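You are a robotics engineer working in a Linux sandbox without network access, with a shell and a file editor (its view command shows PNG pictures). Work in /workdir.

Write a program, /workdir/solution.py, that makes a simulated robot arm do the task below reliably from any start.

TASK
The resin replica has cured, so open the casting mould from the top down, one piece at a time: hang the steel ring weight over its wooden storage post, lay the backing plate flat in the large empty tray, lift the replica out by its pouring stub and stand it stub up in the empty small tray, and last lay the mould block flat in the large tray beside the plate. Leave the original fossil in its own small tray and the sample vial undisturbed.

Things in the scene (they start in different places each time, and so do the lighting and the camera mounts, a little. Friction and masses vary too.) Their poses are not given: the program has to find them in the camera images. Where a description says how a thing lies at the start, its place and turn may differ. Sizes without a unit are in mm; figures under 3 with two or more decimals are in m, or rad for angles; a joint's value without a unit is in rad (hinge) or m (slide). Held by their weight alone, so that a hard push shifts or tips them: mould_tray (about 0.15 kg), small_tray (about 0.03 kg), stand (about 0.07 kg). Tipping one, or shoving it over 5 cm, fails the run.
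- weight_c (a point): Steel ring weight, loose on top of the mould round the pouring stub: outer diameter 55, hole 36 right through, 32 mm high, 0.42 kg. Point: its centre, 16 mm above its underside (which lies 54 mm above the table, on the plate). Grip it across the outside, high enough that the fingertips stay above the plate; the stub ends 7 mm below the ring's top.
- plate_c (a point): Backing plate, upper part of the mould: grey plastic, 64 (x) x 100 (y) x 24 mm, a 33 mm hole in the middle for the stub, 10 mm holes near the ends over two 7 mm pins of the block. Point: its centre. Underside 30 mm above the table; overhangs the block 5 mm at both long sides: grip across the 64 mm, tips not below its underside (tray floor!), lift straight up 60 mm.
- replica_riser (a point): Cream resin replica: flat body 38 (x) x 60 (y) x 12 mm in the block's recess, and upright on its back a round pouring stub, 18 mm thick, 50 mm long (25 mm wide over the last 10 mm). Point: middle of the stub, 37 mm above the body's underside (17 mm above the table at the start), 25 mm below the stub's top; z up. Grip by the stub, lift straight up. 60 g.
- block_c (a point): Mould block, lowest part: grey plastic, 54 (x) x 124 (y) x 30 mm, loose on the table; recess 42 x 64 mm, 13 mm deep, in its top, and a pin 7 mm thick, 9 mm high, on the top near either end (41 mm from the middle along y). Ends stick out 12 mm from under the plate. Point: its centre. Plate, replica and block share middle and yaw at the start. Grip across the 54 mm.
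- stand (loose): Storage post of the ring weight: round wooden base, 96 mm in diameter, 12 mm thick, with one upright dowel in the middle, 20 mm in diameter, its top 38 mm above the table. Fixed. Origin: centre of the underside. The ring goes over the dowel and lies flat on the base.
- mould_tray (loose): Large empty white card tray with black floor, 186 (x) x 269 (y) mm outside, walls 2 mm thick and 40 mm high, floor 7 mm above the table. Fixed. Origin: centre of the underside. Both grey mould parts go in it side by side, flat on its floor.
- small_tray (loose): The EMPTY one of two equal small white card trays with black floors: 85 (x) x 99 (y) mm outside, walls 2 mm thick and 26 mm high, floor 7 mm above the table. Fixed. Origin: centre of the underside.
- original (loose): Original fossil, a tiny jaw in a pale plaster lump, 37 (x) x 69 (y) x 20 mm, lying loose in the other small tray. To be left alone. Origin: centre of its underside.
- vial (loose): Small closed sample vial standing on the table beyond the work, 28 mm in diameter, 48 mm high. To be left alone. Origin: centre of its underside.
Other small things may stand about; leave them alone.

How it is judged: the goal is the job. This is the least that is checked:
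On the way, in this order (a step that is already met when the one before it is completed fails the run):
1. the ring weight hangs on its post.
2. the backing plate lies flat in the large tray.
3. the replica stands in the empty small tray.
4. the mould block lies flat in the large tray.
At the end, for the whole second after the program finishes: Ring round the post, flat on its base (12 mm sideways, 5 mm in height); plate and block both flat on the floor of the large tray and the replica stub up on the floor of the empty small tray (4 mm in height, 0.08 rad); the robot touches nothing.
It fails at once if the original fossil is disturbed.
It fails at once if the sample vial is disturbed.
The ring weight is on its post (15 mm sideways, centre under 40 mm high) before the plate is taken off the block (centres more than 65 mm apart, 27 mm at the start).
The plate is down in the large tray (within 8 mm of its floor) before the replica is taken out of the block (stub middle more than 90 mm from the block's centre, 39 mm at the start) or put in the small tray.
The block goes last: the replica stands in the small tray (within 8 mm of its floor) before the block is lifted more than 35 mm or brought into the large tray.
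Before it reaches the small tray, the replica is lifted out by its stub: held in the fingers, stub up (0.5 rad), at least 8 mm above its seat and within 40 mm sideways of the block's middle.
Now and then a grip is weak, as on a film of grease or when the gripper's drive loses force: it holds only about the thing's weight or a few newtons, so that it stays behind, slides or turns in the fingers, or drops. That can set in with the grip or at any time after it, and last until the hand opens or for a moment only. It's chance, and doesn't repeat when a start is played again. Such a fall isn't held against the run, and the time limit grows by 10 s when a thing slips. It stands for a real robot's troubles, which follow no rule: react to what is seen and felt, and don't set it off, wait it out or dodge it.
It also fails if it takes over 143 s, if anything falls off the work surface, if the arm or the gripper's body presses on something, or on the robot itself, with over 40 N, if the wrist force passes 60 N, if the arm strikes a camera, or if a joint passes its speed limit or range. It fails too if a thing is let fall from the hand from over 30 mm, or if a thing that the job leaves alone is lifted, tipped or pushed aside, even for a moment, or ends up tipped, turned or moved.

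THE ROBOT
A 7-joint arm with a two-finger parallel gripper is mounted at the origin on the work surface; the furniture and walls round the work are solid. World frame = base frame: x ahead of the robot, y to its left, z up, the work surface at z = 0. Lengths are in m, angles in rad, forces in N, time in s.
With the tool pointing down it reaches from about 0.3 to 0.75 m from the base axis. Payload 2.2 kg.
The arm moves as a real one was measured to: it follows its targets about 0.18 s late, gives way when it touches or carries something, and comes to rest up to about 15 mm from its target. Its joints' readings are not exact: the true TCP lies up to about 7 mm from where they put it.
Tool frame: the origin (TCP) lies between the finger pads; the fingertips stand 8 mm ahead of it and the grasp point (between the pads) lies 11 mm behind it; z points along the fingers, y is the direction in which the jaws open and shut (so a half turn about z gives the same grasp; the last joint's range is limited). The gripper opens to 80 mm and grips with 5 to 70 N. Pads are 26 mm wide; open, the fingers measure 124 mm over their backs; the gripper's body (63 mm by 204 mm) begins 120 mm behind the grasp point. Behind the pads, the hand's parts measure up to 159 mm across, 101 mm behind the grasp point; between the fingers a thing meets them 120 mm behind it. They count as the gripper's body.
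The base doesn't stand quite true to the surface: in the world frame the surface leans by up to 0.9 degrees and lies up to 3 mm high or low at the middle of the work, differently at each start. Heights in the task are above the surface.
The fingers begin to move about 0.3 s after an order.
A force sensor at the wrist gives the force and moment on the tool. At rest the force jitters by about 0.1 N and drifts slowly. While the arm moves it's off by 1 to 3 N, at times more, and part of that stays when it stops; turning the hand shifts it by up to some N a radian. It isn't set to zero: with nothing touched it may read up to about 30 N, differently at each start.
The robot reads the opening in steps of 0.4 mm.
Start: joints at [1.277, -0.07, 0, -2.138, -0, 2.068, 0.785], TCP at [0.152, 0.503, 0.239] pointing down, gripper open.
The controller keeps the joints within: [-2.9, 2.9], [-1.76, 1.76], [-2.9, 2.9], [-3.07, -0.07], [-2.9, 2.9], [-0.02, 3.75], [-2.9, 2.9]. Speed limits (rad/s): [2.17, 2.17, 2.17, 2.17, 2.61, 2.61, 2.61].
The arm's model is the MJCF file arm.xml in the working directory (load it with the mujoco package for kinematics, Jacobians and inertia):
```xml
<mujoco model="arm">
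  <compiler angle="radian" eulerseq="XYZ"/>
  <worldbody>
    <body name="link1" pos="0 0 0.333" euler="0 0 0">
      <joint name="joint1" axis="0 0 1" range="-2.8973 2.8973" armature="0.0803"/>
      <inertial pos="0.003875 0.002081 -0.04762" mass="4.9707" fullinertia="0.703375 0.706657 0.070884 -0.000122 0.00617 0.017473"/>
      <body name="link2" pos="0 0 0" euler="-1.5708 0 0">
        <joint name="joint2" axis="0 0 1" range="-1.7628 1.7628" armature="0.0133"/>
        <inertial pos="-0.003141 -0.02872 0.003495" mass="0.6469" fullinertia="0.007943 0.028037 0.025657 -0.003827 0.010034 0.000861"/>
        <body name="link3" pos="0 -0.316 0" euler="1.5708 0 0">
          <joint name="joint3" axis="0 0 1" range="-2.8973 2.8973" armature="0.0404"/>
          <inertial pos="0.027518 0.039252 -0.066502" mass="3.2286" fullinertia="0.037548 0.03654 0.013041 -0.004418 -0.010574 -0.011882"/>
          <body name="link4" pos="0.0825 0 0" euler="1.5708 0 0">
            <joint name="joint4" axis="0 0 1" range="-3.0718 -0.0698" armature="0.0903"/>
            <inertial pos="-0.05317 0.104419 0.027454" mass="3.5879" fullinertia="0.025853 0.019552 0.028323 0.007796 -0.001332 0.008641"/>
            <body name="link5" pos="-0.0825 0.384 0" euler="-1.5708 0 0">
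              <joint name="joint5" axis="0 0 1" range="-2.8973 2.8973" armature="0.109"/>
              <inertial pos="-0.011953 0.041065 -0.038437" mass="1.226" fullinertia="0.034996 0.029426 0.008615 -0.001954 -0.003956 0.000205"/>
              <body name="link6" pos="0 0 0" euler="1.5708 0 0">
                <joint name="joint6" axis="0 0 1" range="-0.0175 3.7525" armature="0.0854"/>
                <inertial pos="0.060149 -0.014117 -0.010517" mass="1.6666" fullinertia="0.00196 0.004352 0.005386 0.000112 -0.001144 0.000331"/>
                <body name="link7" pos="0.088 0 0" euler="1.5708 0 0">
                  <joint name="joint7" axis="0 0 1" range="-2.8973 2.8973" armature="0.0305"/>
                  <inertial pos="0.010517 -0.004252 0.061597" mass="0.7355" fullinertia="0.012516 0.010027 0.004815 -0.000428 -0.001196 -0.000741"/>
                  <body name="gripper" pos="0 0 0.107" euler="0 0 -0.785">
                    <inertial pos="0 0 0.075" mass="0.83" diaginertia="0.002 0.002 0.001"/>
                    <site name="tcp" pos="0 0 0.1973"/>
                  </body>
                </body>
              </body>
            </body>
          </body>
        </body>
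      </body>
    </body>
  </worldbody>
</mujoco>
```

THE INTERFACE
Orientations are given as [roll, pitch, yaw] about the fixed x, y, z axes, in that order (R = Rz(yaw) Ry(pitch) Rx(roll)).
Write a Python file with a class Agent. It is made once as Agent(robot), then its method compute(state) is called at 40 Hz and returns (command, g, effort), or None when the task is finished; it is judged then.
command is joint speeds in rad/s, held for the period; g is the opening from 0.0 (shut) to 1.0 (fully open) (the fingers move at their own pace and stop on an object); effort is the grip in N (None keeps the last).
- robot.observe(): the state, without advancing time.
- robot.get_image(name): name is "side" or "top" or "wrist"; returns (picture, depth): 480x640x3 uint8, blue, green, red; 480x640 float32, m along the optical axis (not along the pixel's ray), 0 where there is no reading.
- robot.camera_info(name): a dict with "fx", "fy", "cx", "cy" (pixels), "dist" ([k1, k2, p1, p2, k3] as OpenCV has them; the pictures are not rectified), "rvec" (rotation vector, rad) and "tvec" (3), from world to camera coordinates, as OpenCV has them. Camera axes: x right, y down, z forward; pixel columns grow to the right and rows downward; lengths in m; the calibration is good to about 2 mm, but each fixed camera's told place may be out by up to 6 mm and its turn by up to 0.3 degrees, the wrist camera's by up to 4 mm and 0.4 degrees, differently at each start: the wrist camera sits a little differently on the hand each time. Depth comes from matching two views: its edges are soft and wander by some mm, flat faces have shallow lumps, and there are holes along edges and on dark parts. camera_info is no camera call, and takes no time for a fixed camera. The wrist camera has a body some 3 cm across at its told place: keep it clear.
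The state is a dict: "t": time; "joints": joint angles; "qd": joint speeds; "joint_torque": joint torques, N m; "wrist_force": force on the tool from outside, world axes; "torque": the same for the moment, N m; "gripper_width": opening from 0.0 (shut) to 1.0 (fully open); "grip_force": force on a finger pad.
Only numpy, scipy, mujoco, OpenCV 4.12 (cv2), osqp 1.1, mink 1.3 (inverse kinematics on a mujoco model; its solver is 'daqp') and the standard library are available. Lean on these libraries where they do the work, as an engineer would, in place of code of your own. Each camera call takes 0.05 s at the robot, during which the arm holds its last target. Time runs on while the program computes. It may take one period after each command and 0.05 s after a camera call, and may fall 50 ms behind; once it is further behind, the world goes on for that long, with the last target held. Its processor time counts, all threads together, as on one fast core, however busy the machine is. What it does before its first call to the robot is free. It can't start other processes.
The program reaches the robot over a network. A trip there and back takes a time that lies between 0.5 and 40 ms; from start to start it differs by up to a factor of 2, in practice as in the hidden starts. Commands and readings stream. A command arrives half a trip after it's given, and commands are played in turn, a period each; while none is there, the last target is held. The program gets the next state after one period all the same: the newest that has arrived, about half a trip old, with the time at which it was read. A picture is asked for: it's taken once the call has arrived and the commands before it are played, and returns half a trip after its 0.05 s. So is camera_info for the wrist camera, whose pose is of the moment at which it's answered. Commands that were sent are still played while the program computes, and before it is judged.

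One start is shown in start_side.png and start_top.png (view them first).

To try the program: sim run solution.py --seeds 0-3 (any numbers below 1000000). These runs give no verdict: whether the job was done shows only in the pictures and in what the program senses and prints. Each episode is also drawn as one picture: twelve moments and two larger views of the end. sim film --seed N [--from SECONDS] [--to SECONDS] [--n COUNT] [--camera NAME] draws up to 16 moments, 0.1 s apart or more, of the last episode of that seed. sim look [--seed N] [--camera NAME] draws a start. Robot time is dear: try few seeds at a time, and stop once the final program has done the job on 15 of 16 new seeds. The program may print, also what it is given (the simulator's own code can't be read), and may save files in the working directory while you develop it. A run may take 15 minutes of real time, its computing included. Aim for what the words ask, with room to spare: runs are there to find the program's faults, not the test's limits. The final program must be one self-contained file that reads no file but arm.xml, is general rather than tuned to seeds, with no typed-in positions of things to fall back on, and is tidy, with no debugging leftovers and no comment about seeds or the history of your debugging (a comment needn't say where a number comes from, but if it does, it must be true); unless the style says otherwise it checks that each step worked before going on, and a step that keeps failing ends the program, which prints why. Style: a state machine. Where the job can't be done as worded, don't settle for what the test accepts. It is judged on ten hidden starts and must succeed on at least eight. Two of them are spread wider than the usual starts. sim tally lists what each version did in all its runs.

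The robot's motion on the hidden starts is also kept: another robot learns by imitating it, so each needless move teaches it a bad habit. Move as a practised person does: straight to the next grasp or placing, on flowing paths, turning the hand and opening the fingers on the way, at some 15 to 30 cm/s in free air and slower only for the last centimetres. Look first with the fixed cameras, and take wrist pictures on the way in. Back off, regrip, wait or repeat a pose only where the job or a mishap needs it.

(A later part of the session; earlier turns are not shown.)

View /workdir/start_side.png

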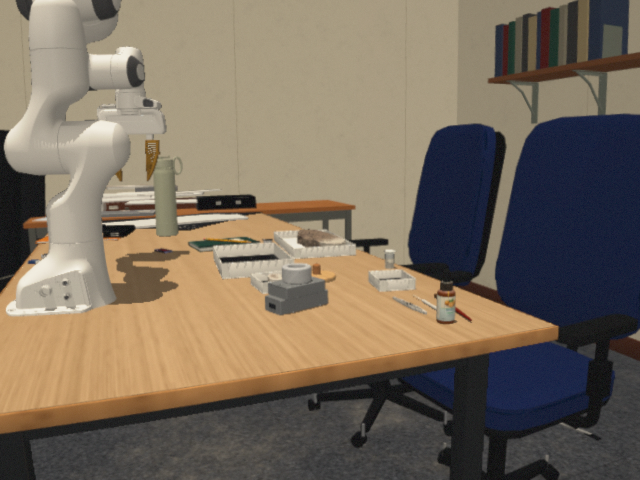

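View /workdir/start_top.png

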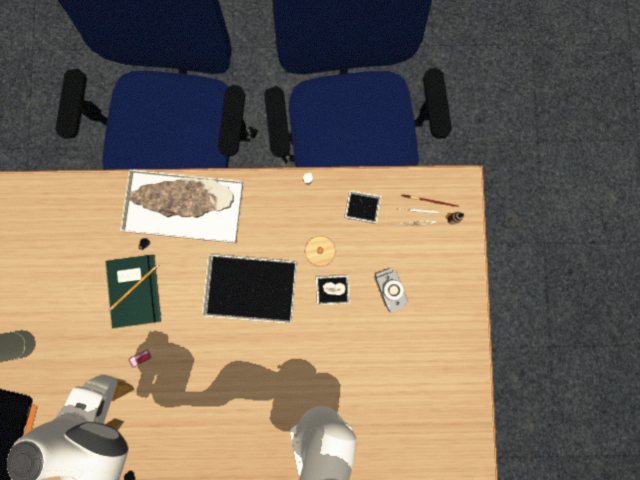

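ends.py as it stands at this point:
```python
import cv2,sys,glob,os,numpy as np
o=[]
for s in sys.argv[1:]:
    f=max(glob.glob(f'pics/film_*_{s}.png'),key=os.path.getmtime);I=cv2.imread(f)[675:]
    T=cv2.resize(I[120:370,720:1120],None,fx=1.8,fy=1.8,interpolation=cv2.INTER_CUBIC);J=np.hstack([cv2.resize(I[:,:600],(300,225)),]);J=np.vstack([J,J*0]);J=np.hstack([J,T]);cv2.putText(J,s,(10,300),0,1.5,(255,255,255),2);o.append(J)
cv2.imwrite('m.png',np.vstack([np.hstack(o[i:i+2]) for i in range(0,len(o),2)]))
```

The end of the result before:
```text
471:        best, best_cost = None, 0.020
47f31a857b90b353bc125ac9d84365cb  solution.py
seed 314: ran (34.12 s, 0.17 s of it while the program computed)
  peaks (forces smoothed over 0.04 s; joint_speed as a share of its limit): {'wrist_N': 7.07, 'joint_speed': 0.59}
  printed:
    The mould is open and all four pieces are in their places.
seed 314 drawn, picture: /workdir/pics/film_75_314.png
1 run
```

```bash
cd /workdir && sim run solution.py --seeds 400-404 | grep -v drawn; python ends.py 314 400 401 402 403 404
```

View /workdir/m.png

```text
seed 400: ran (38.25 s, 0.23 s of it while the program computed)
  peaks (forces smoothed over 0.04 s; joint_speed as a share of its limit): {'wrist_N': 6.2, 'joint_speed': 0.45}
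  printed:
    The mould is open and all four pieces are in their places.
seed 401: ran (31.72 s, 0.23 s of it while the program computed)
  peaks (forces smoothed over 0.04 s; joint_speed as a share of its limit): {'wrist_N': 6.62, 'joint_speed': 0.61}
  printed:
    The mould is open and all four pieces are in their places.
seed 402: ran (34.69 s, 0.24 s of it while the program computed)
  peaks (forces smoothed over 0.04 s; joint_speed as a share of its limit): {'wrist_N': 6.82, 'joint_speed': 0.56}
  printed:
    The mould is open and all four pieces are in their places.
seed 403: ran (35.89 s, 0.19 s of it while the program computed)
  peaks (forces smoothed over 0.04 s; joint_speed as a share of its limit): {'wrist_N': 6.38, 'joint_speed': 0.32}
  printed:
    The mould is open and all four pieces are in their places.
seed 404: ran (38.39 s, 0.22 s of it while the program computed)
  peaks (forces smoothed over 0.04 s; joint_speed as a share of its limit): {'wrist_N': 6.46, 'joint_speed': 0.58}
  printed:
    The mould is open and all four pieces are in their places.
5 run
```

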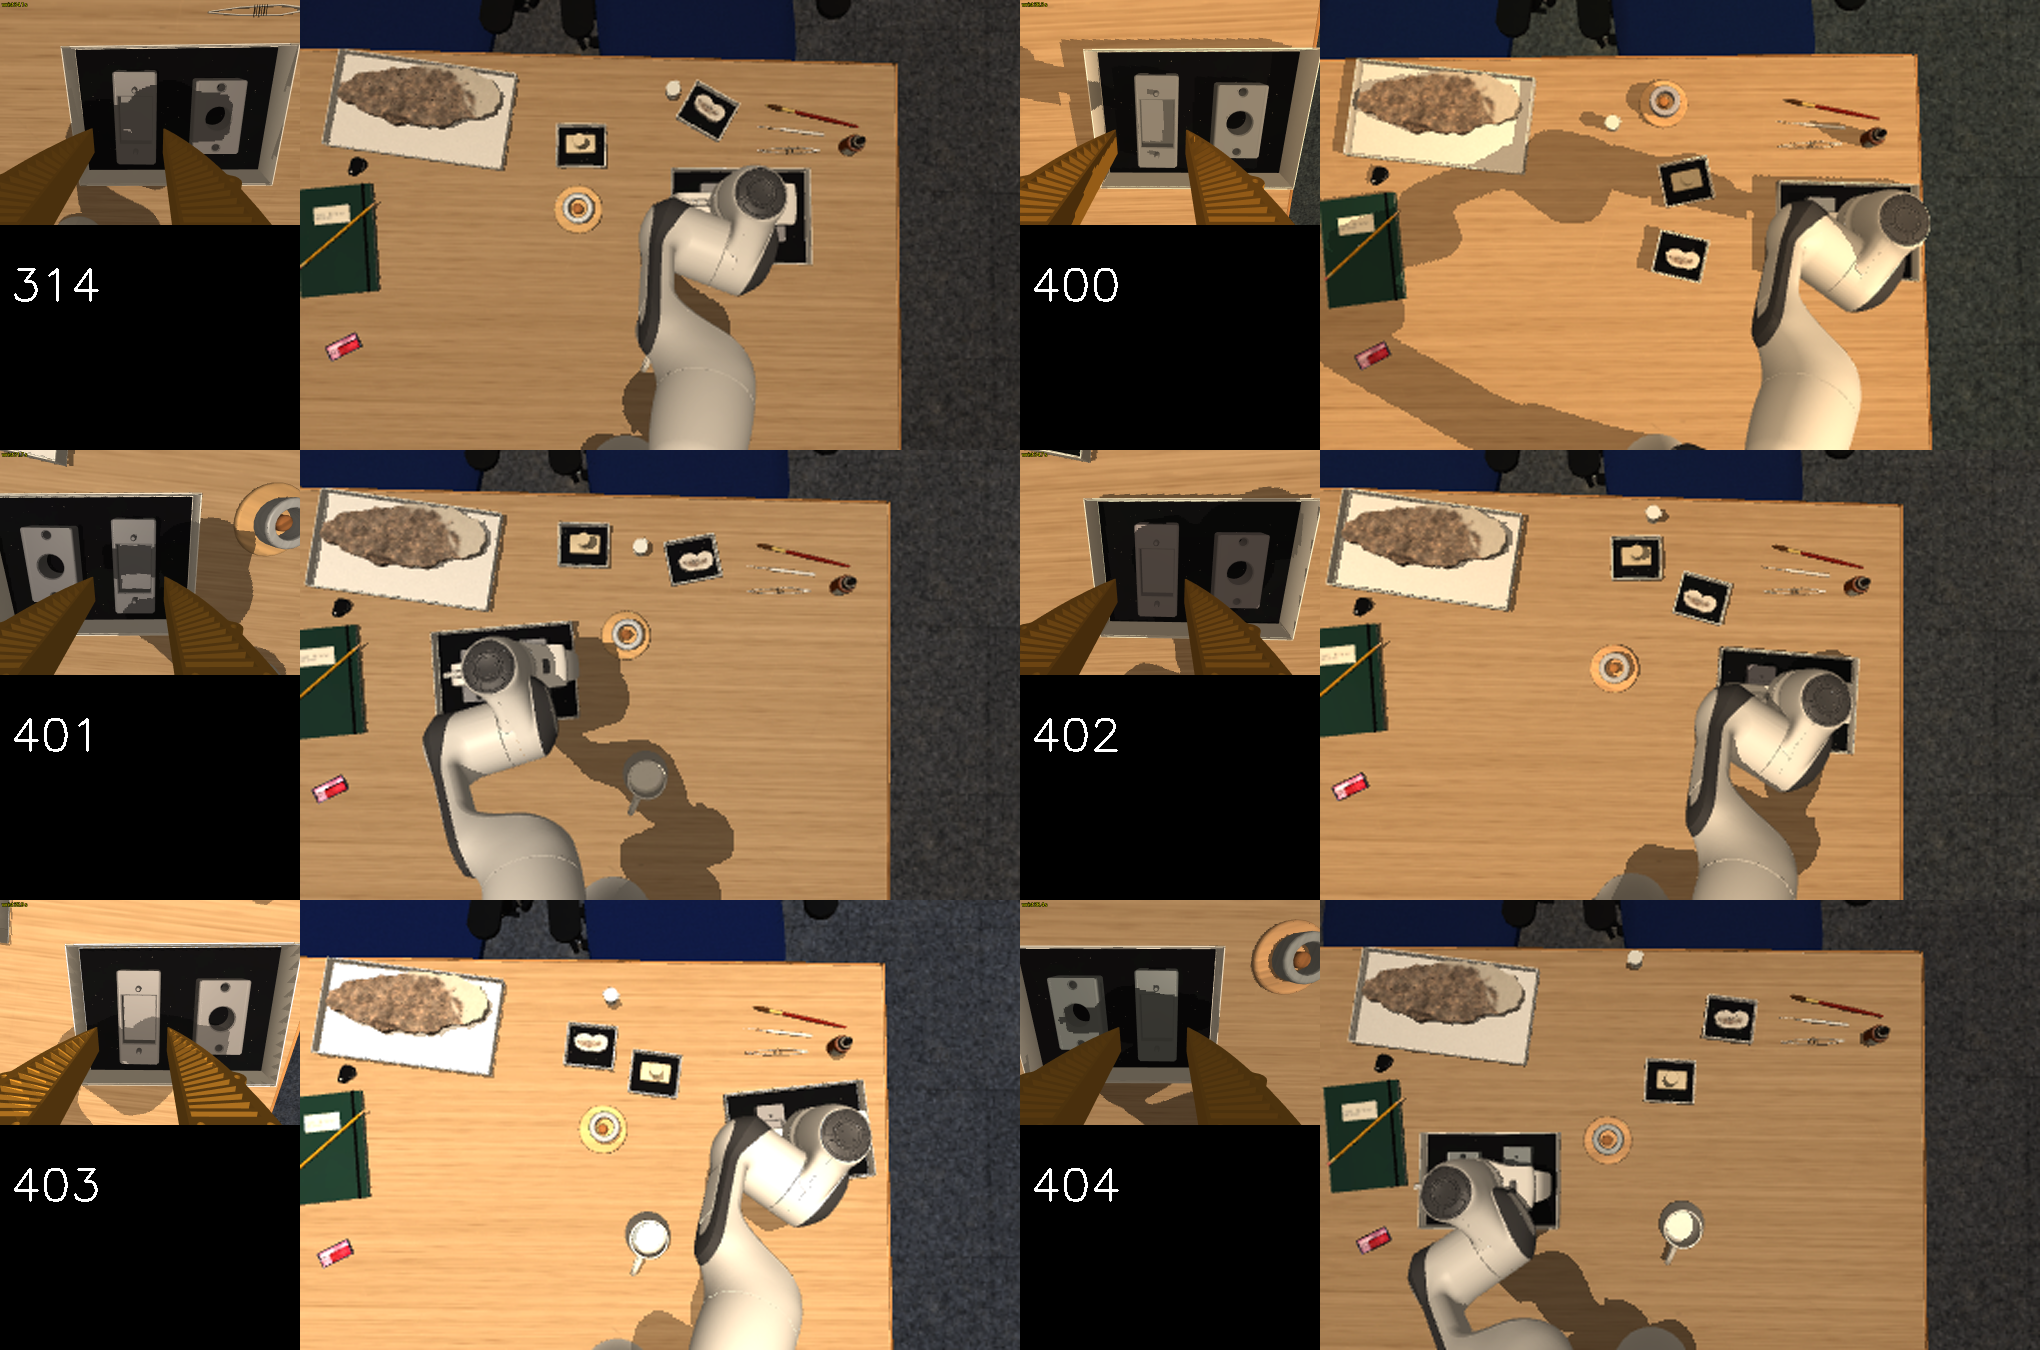

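```bash
cd /workdir && sim run solution.py --seeds 405-410 | grep -v drawn; python ends.py 405 406 407 408 409 410
```

View /workdir/m.png

```text
seed 405: ran (36.7 s, 0.23 s of it while the program computed)
  peaks (forces smoothed over 0.04 s; joint_speed as a share of its limit): {'wrist_N': 6.74, 'joint_speed': 0.63}
  printed:
    The mould is open and all four pieces are in their places.
seed 406: ran (38.35 s, 0.23 s of it while the program computed)
  peaks (forces smoothed over 0.04 s; joint_speed as a share of its limit): {'wrist_N': 7.62, 'joint_speed': 0.41}
  printed:
    The mould is open and all four pieces are in their places.
seed 407: ran (33.93 s, 0.19 s of it while the program computed)
  peaks (forces smoothed over 0.04 s; joint_speed as a share of its limit): {'wrist_N': 6.45, 'joint_speed': 0.63}
  printed:
    The mould is open and all four pieces are in their places.
seed 408: ran (38.49 s, 0.2 s of it while the program computed)
  peaks (forces smoothed over 0.04 s; joint_speed as a share of its limit): {'wrist_N': 7.08, 'joint_speed': 0.47}
  printed:
    replica: slipped out of the fingers
    The mould is open and all four pieces are in their places.
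seed 409: ran (35.68 s, 0.23 s of it while the program computed)
  peaks (forces smoothed over 0.04 s; joint_speed as a share of its limit): {'wrist_N': 8.02, 'joint_speed': 0.42}
  printed:
    The mould is open and all four pieces are in their places.
seed 410: ran (37.62 s, 0.2 s of it while the program computed)
  peaks (forces smoothed over 0.04 s; joint_speed as a share of its limit): {'wrist_N': 6.46, 'joint_speed': 0.38}
  printed:
    The mould is open and all four pieces are in their places.
6 run
```

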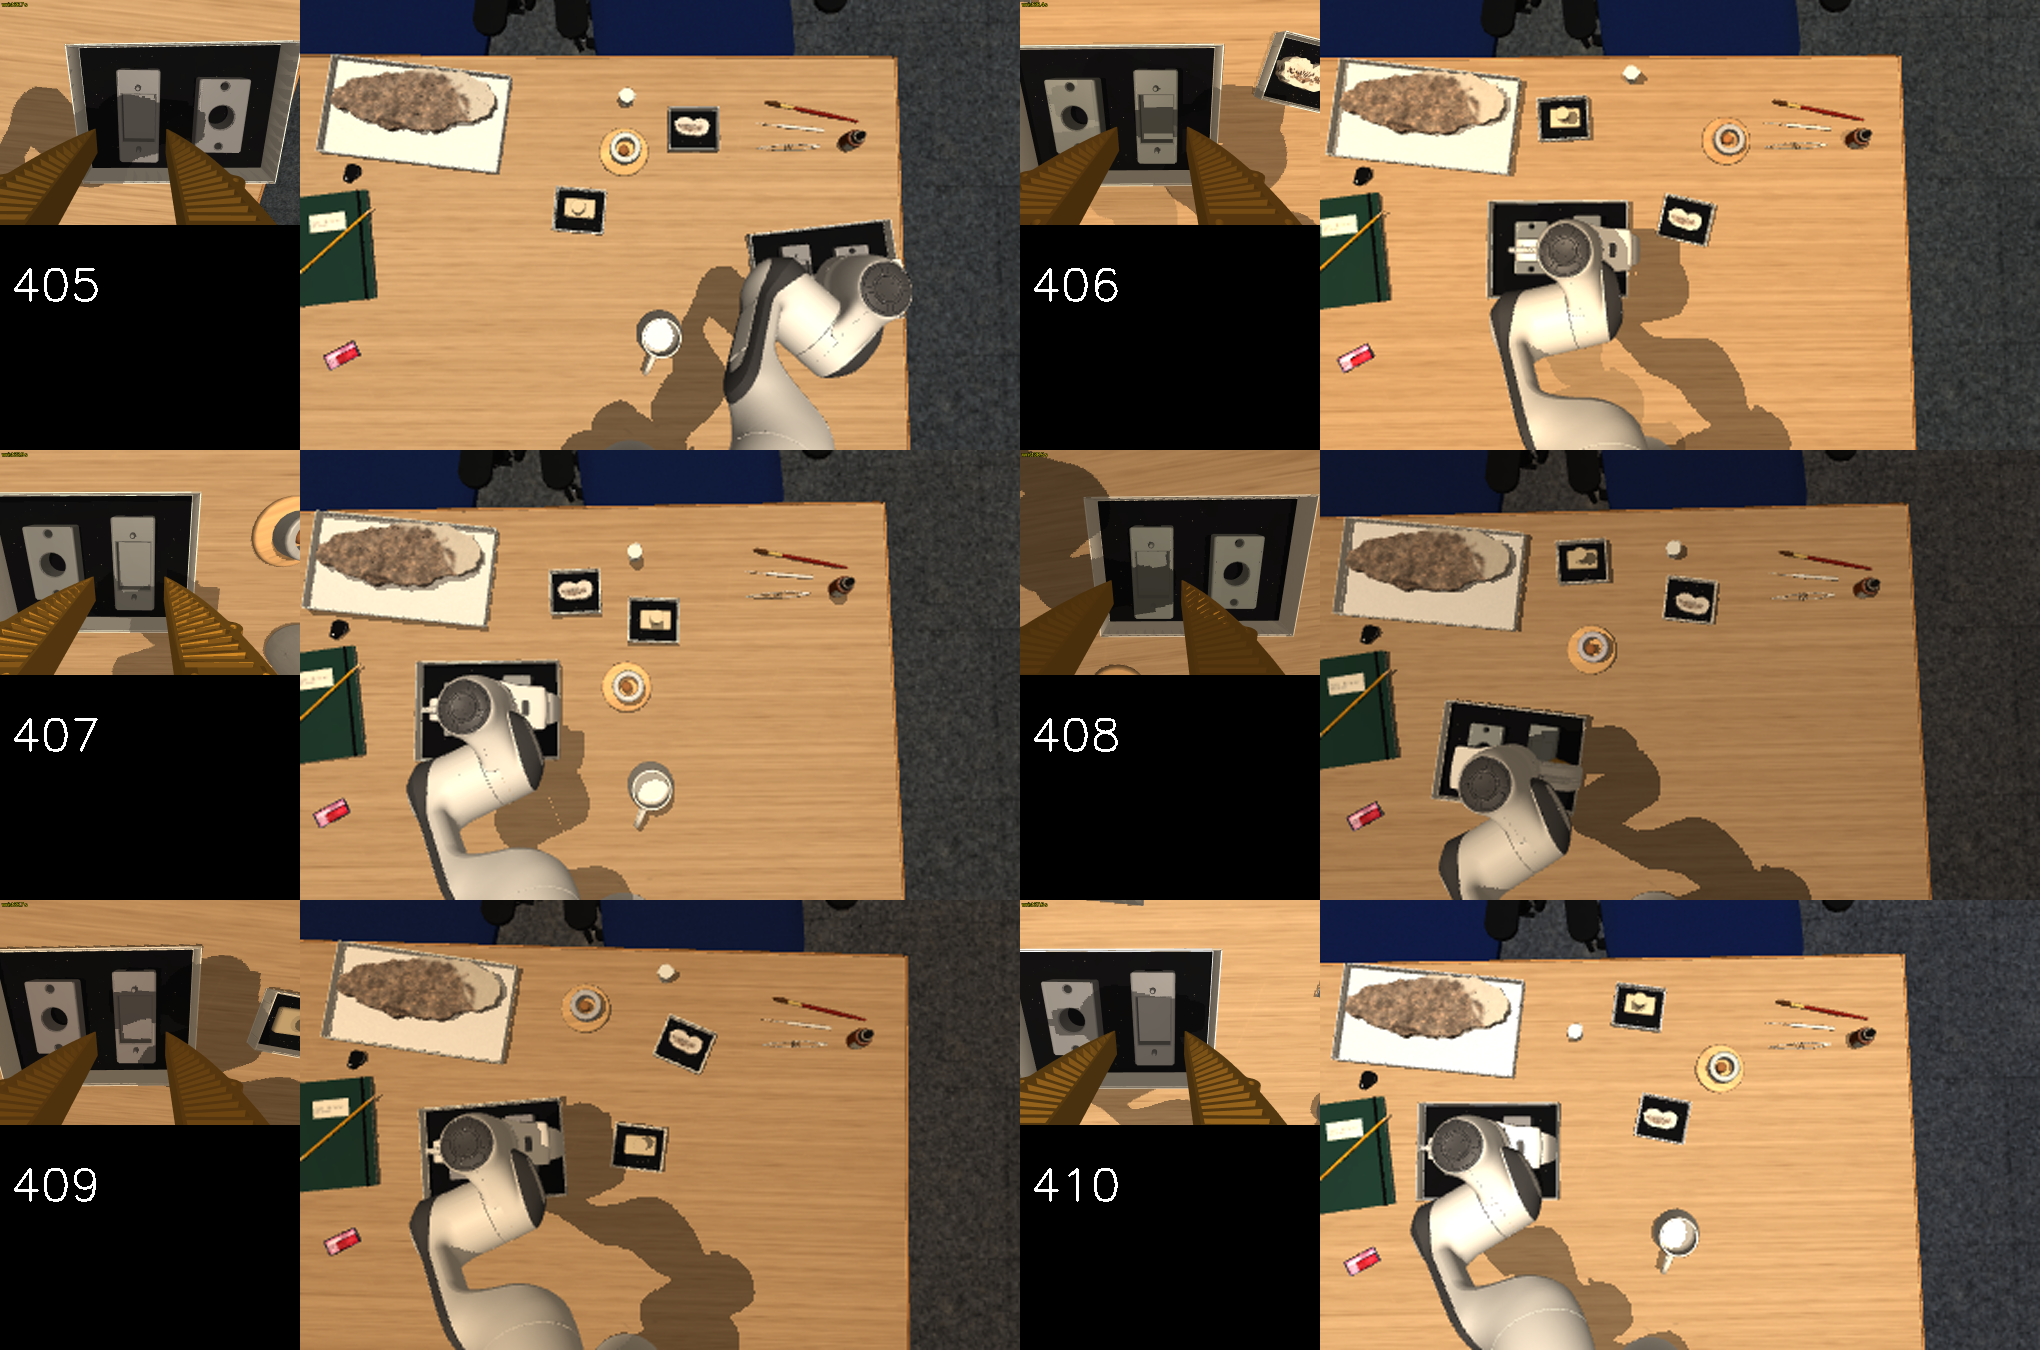

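```bash
cd /workdir && sim run solution.py --seeds 411-414 | grep -v drawn; python ends.py 411 412 413 414; sim tally
```

View /workdir/m.png

```text
seed 411: ran (33.31 s, 0.23 s of it while the program computed)
  peaks (forces smoothed over 0.04 s; joint_speed as a share of its limit): {'wrist_N': 6.58, 'joint_speed': 0.47}
  printed:
    The mould is open and all four pieces are in their places.
seed 412: ran (37.08 s, 0.24 s of it while the program computed)
  peaks (forces smoothed over 0.04 s; joint_speed as a share of its limit): {'wrist_N': 6.39, 'joint_speed': 0.33}
  printed:
    The mould is open and all four pieces are in their places.
seed 413: ran (34.9 s, 0.21 s of it while the program computed)
  peaks (forces smoothed over 0.04 s; joint_speed as a share of its limit): {'wrist_N': 8.96, 'joint_speed': 0.38}
  printed:
    The mould is open and all four pieces are in their places.
seed 414: ran (34.15 s, 0.2 s of it while the program computed)
  peaks (forces smoothed over 0.04 s; joint_speed as a share of its limit): {'wrist_N': 7.5, 'joint_speed': 0.53}
  printed:
    The mould is open and all four pieces are in their places.
4 run
versions 1-3: 10 runs
version 4, dev.py: 2 runs, on seeds 2-3; peak wrist force 6 N, highest fall 0 mm, largest shift of a thing to be left alone 0 mm
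version 5, dev.py: 2 runs, on seeds 4-5; peak wrist force 13 N, highest fall 85 mm, largest shift of a thing to be left alone 0 mm
version 6, dev.py: 3 runs, on seeds 5-7; peak wrist force 6 N, highest fall 78 mm, largest shift of a thing to be left alone 0 mm
version 7, cap.py: 24 runs, on seeds 100-123; peak wrist force 0 N, highest fall 0 mm, largest shift of a thing to be left alone 0 mm
version 8, dev.py: 2 runs, on seeds 8-9; peak wrist force 20 N, highest fall 69 mm, largest shift of a thing to be left alone 0 mm
version 9, dev.py: 3 runs, on seeds 10-12; peak wrist force 22 N, highest fall 93 mm, largest shift of a thing to be left alone 0 mm
version 10, dev.py: 3 runs, on seeds 10-12; peak wrist force 29 N, highest fall 66 mm, largest shift of a thing to be left alone 0 mm
version 11, dev.py: 4 runs, on seeds 12-15; peak wrist force 16 N, highest fall 82 mm, largest shift of a thing to be left alone 0 mm
version 12, solution.py: 4 runs, on seeds 200-203; peak wrist force 10 N, highest fall 0 mm, largest shift of a thing to be left alone 0 mm
version 13, dev.py: 1 runs, on seeds 16; peak wrist force 6 N, highest fall 0 mm, largest shift of a thing to be left alone 0 mm
version 14, solution.py: 16 runs, on seeds 300-315; peak wrist force 9 N, highest fall 0 mm, largest shift of a thing to be left alone 0 mm
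version 15, solution.py as it stands: 16 runs, on seeds 314,400-414; peak wrist force 9 N, highest fall 1 mm, largest shift of a thing to be left alone 0 mm
```

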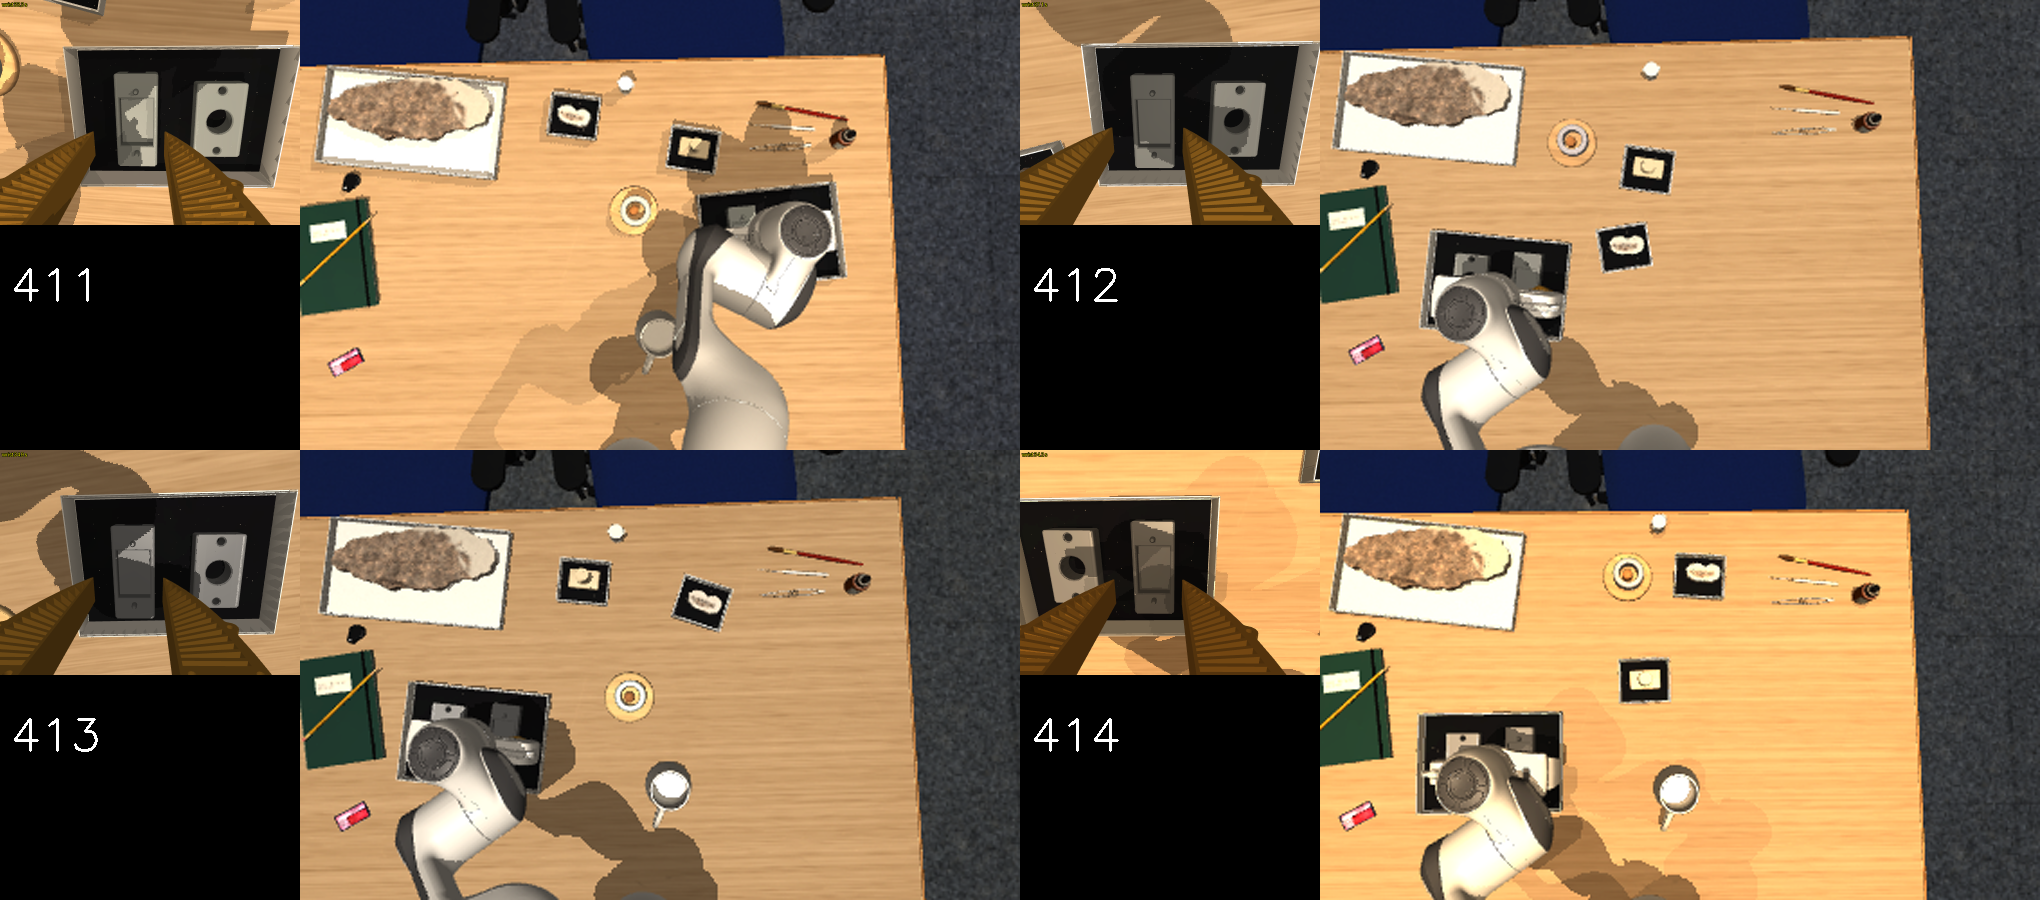

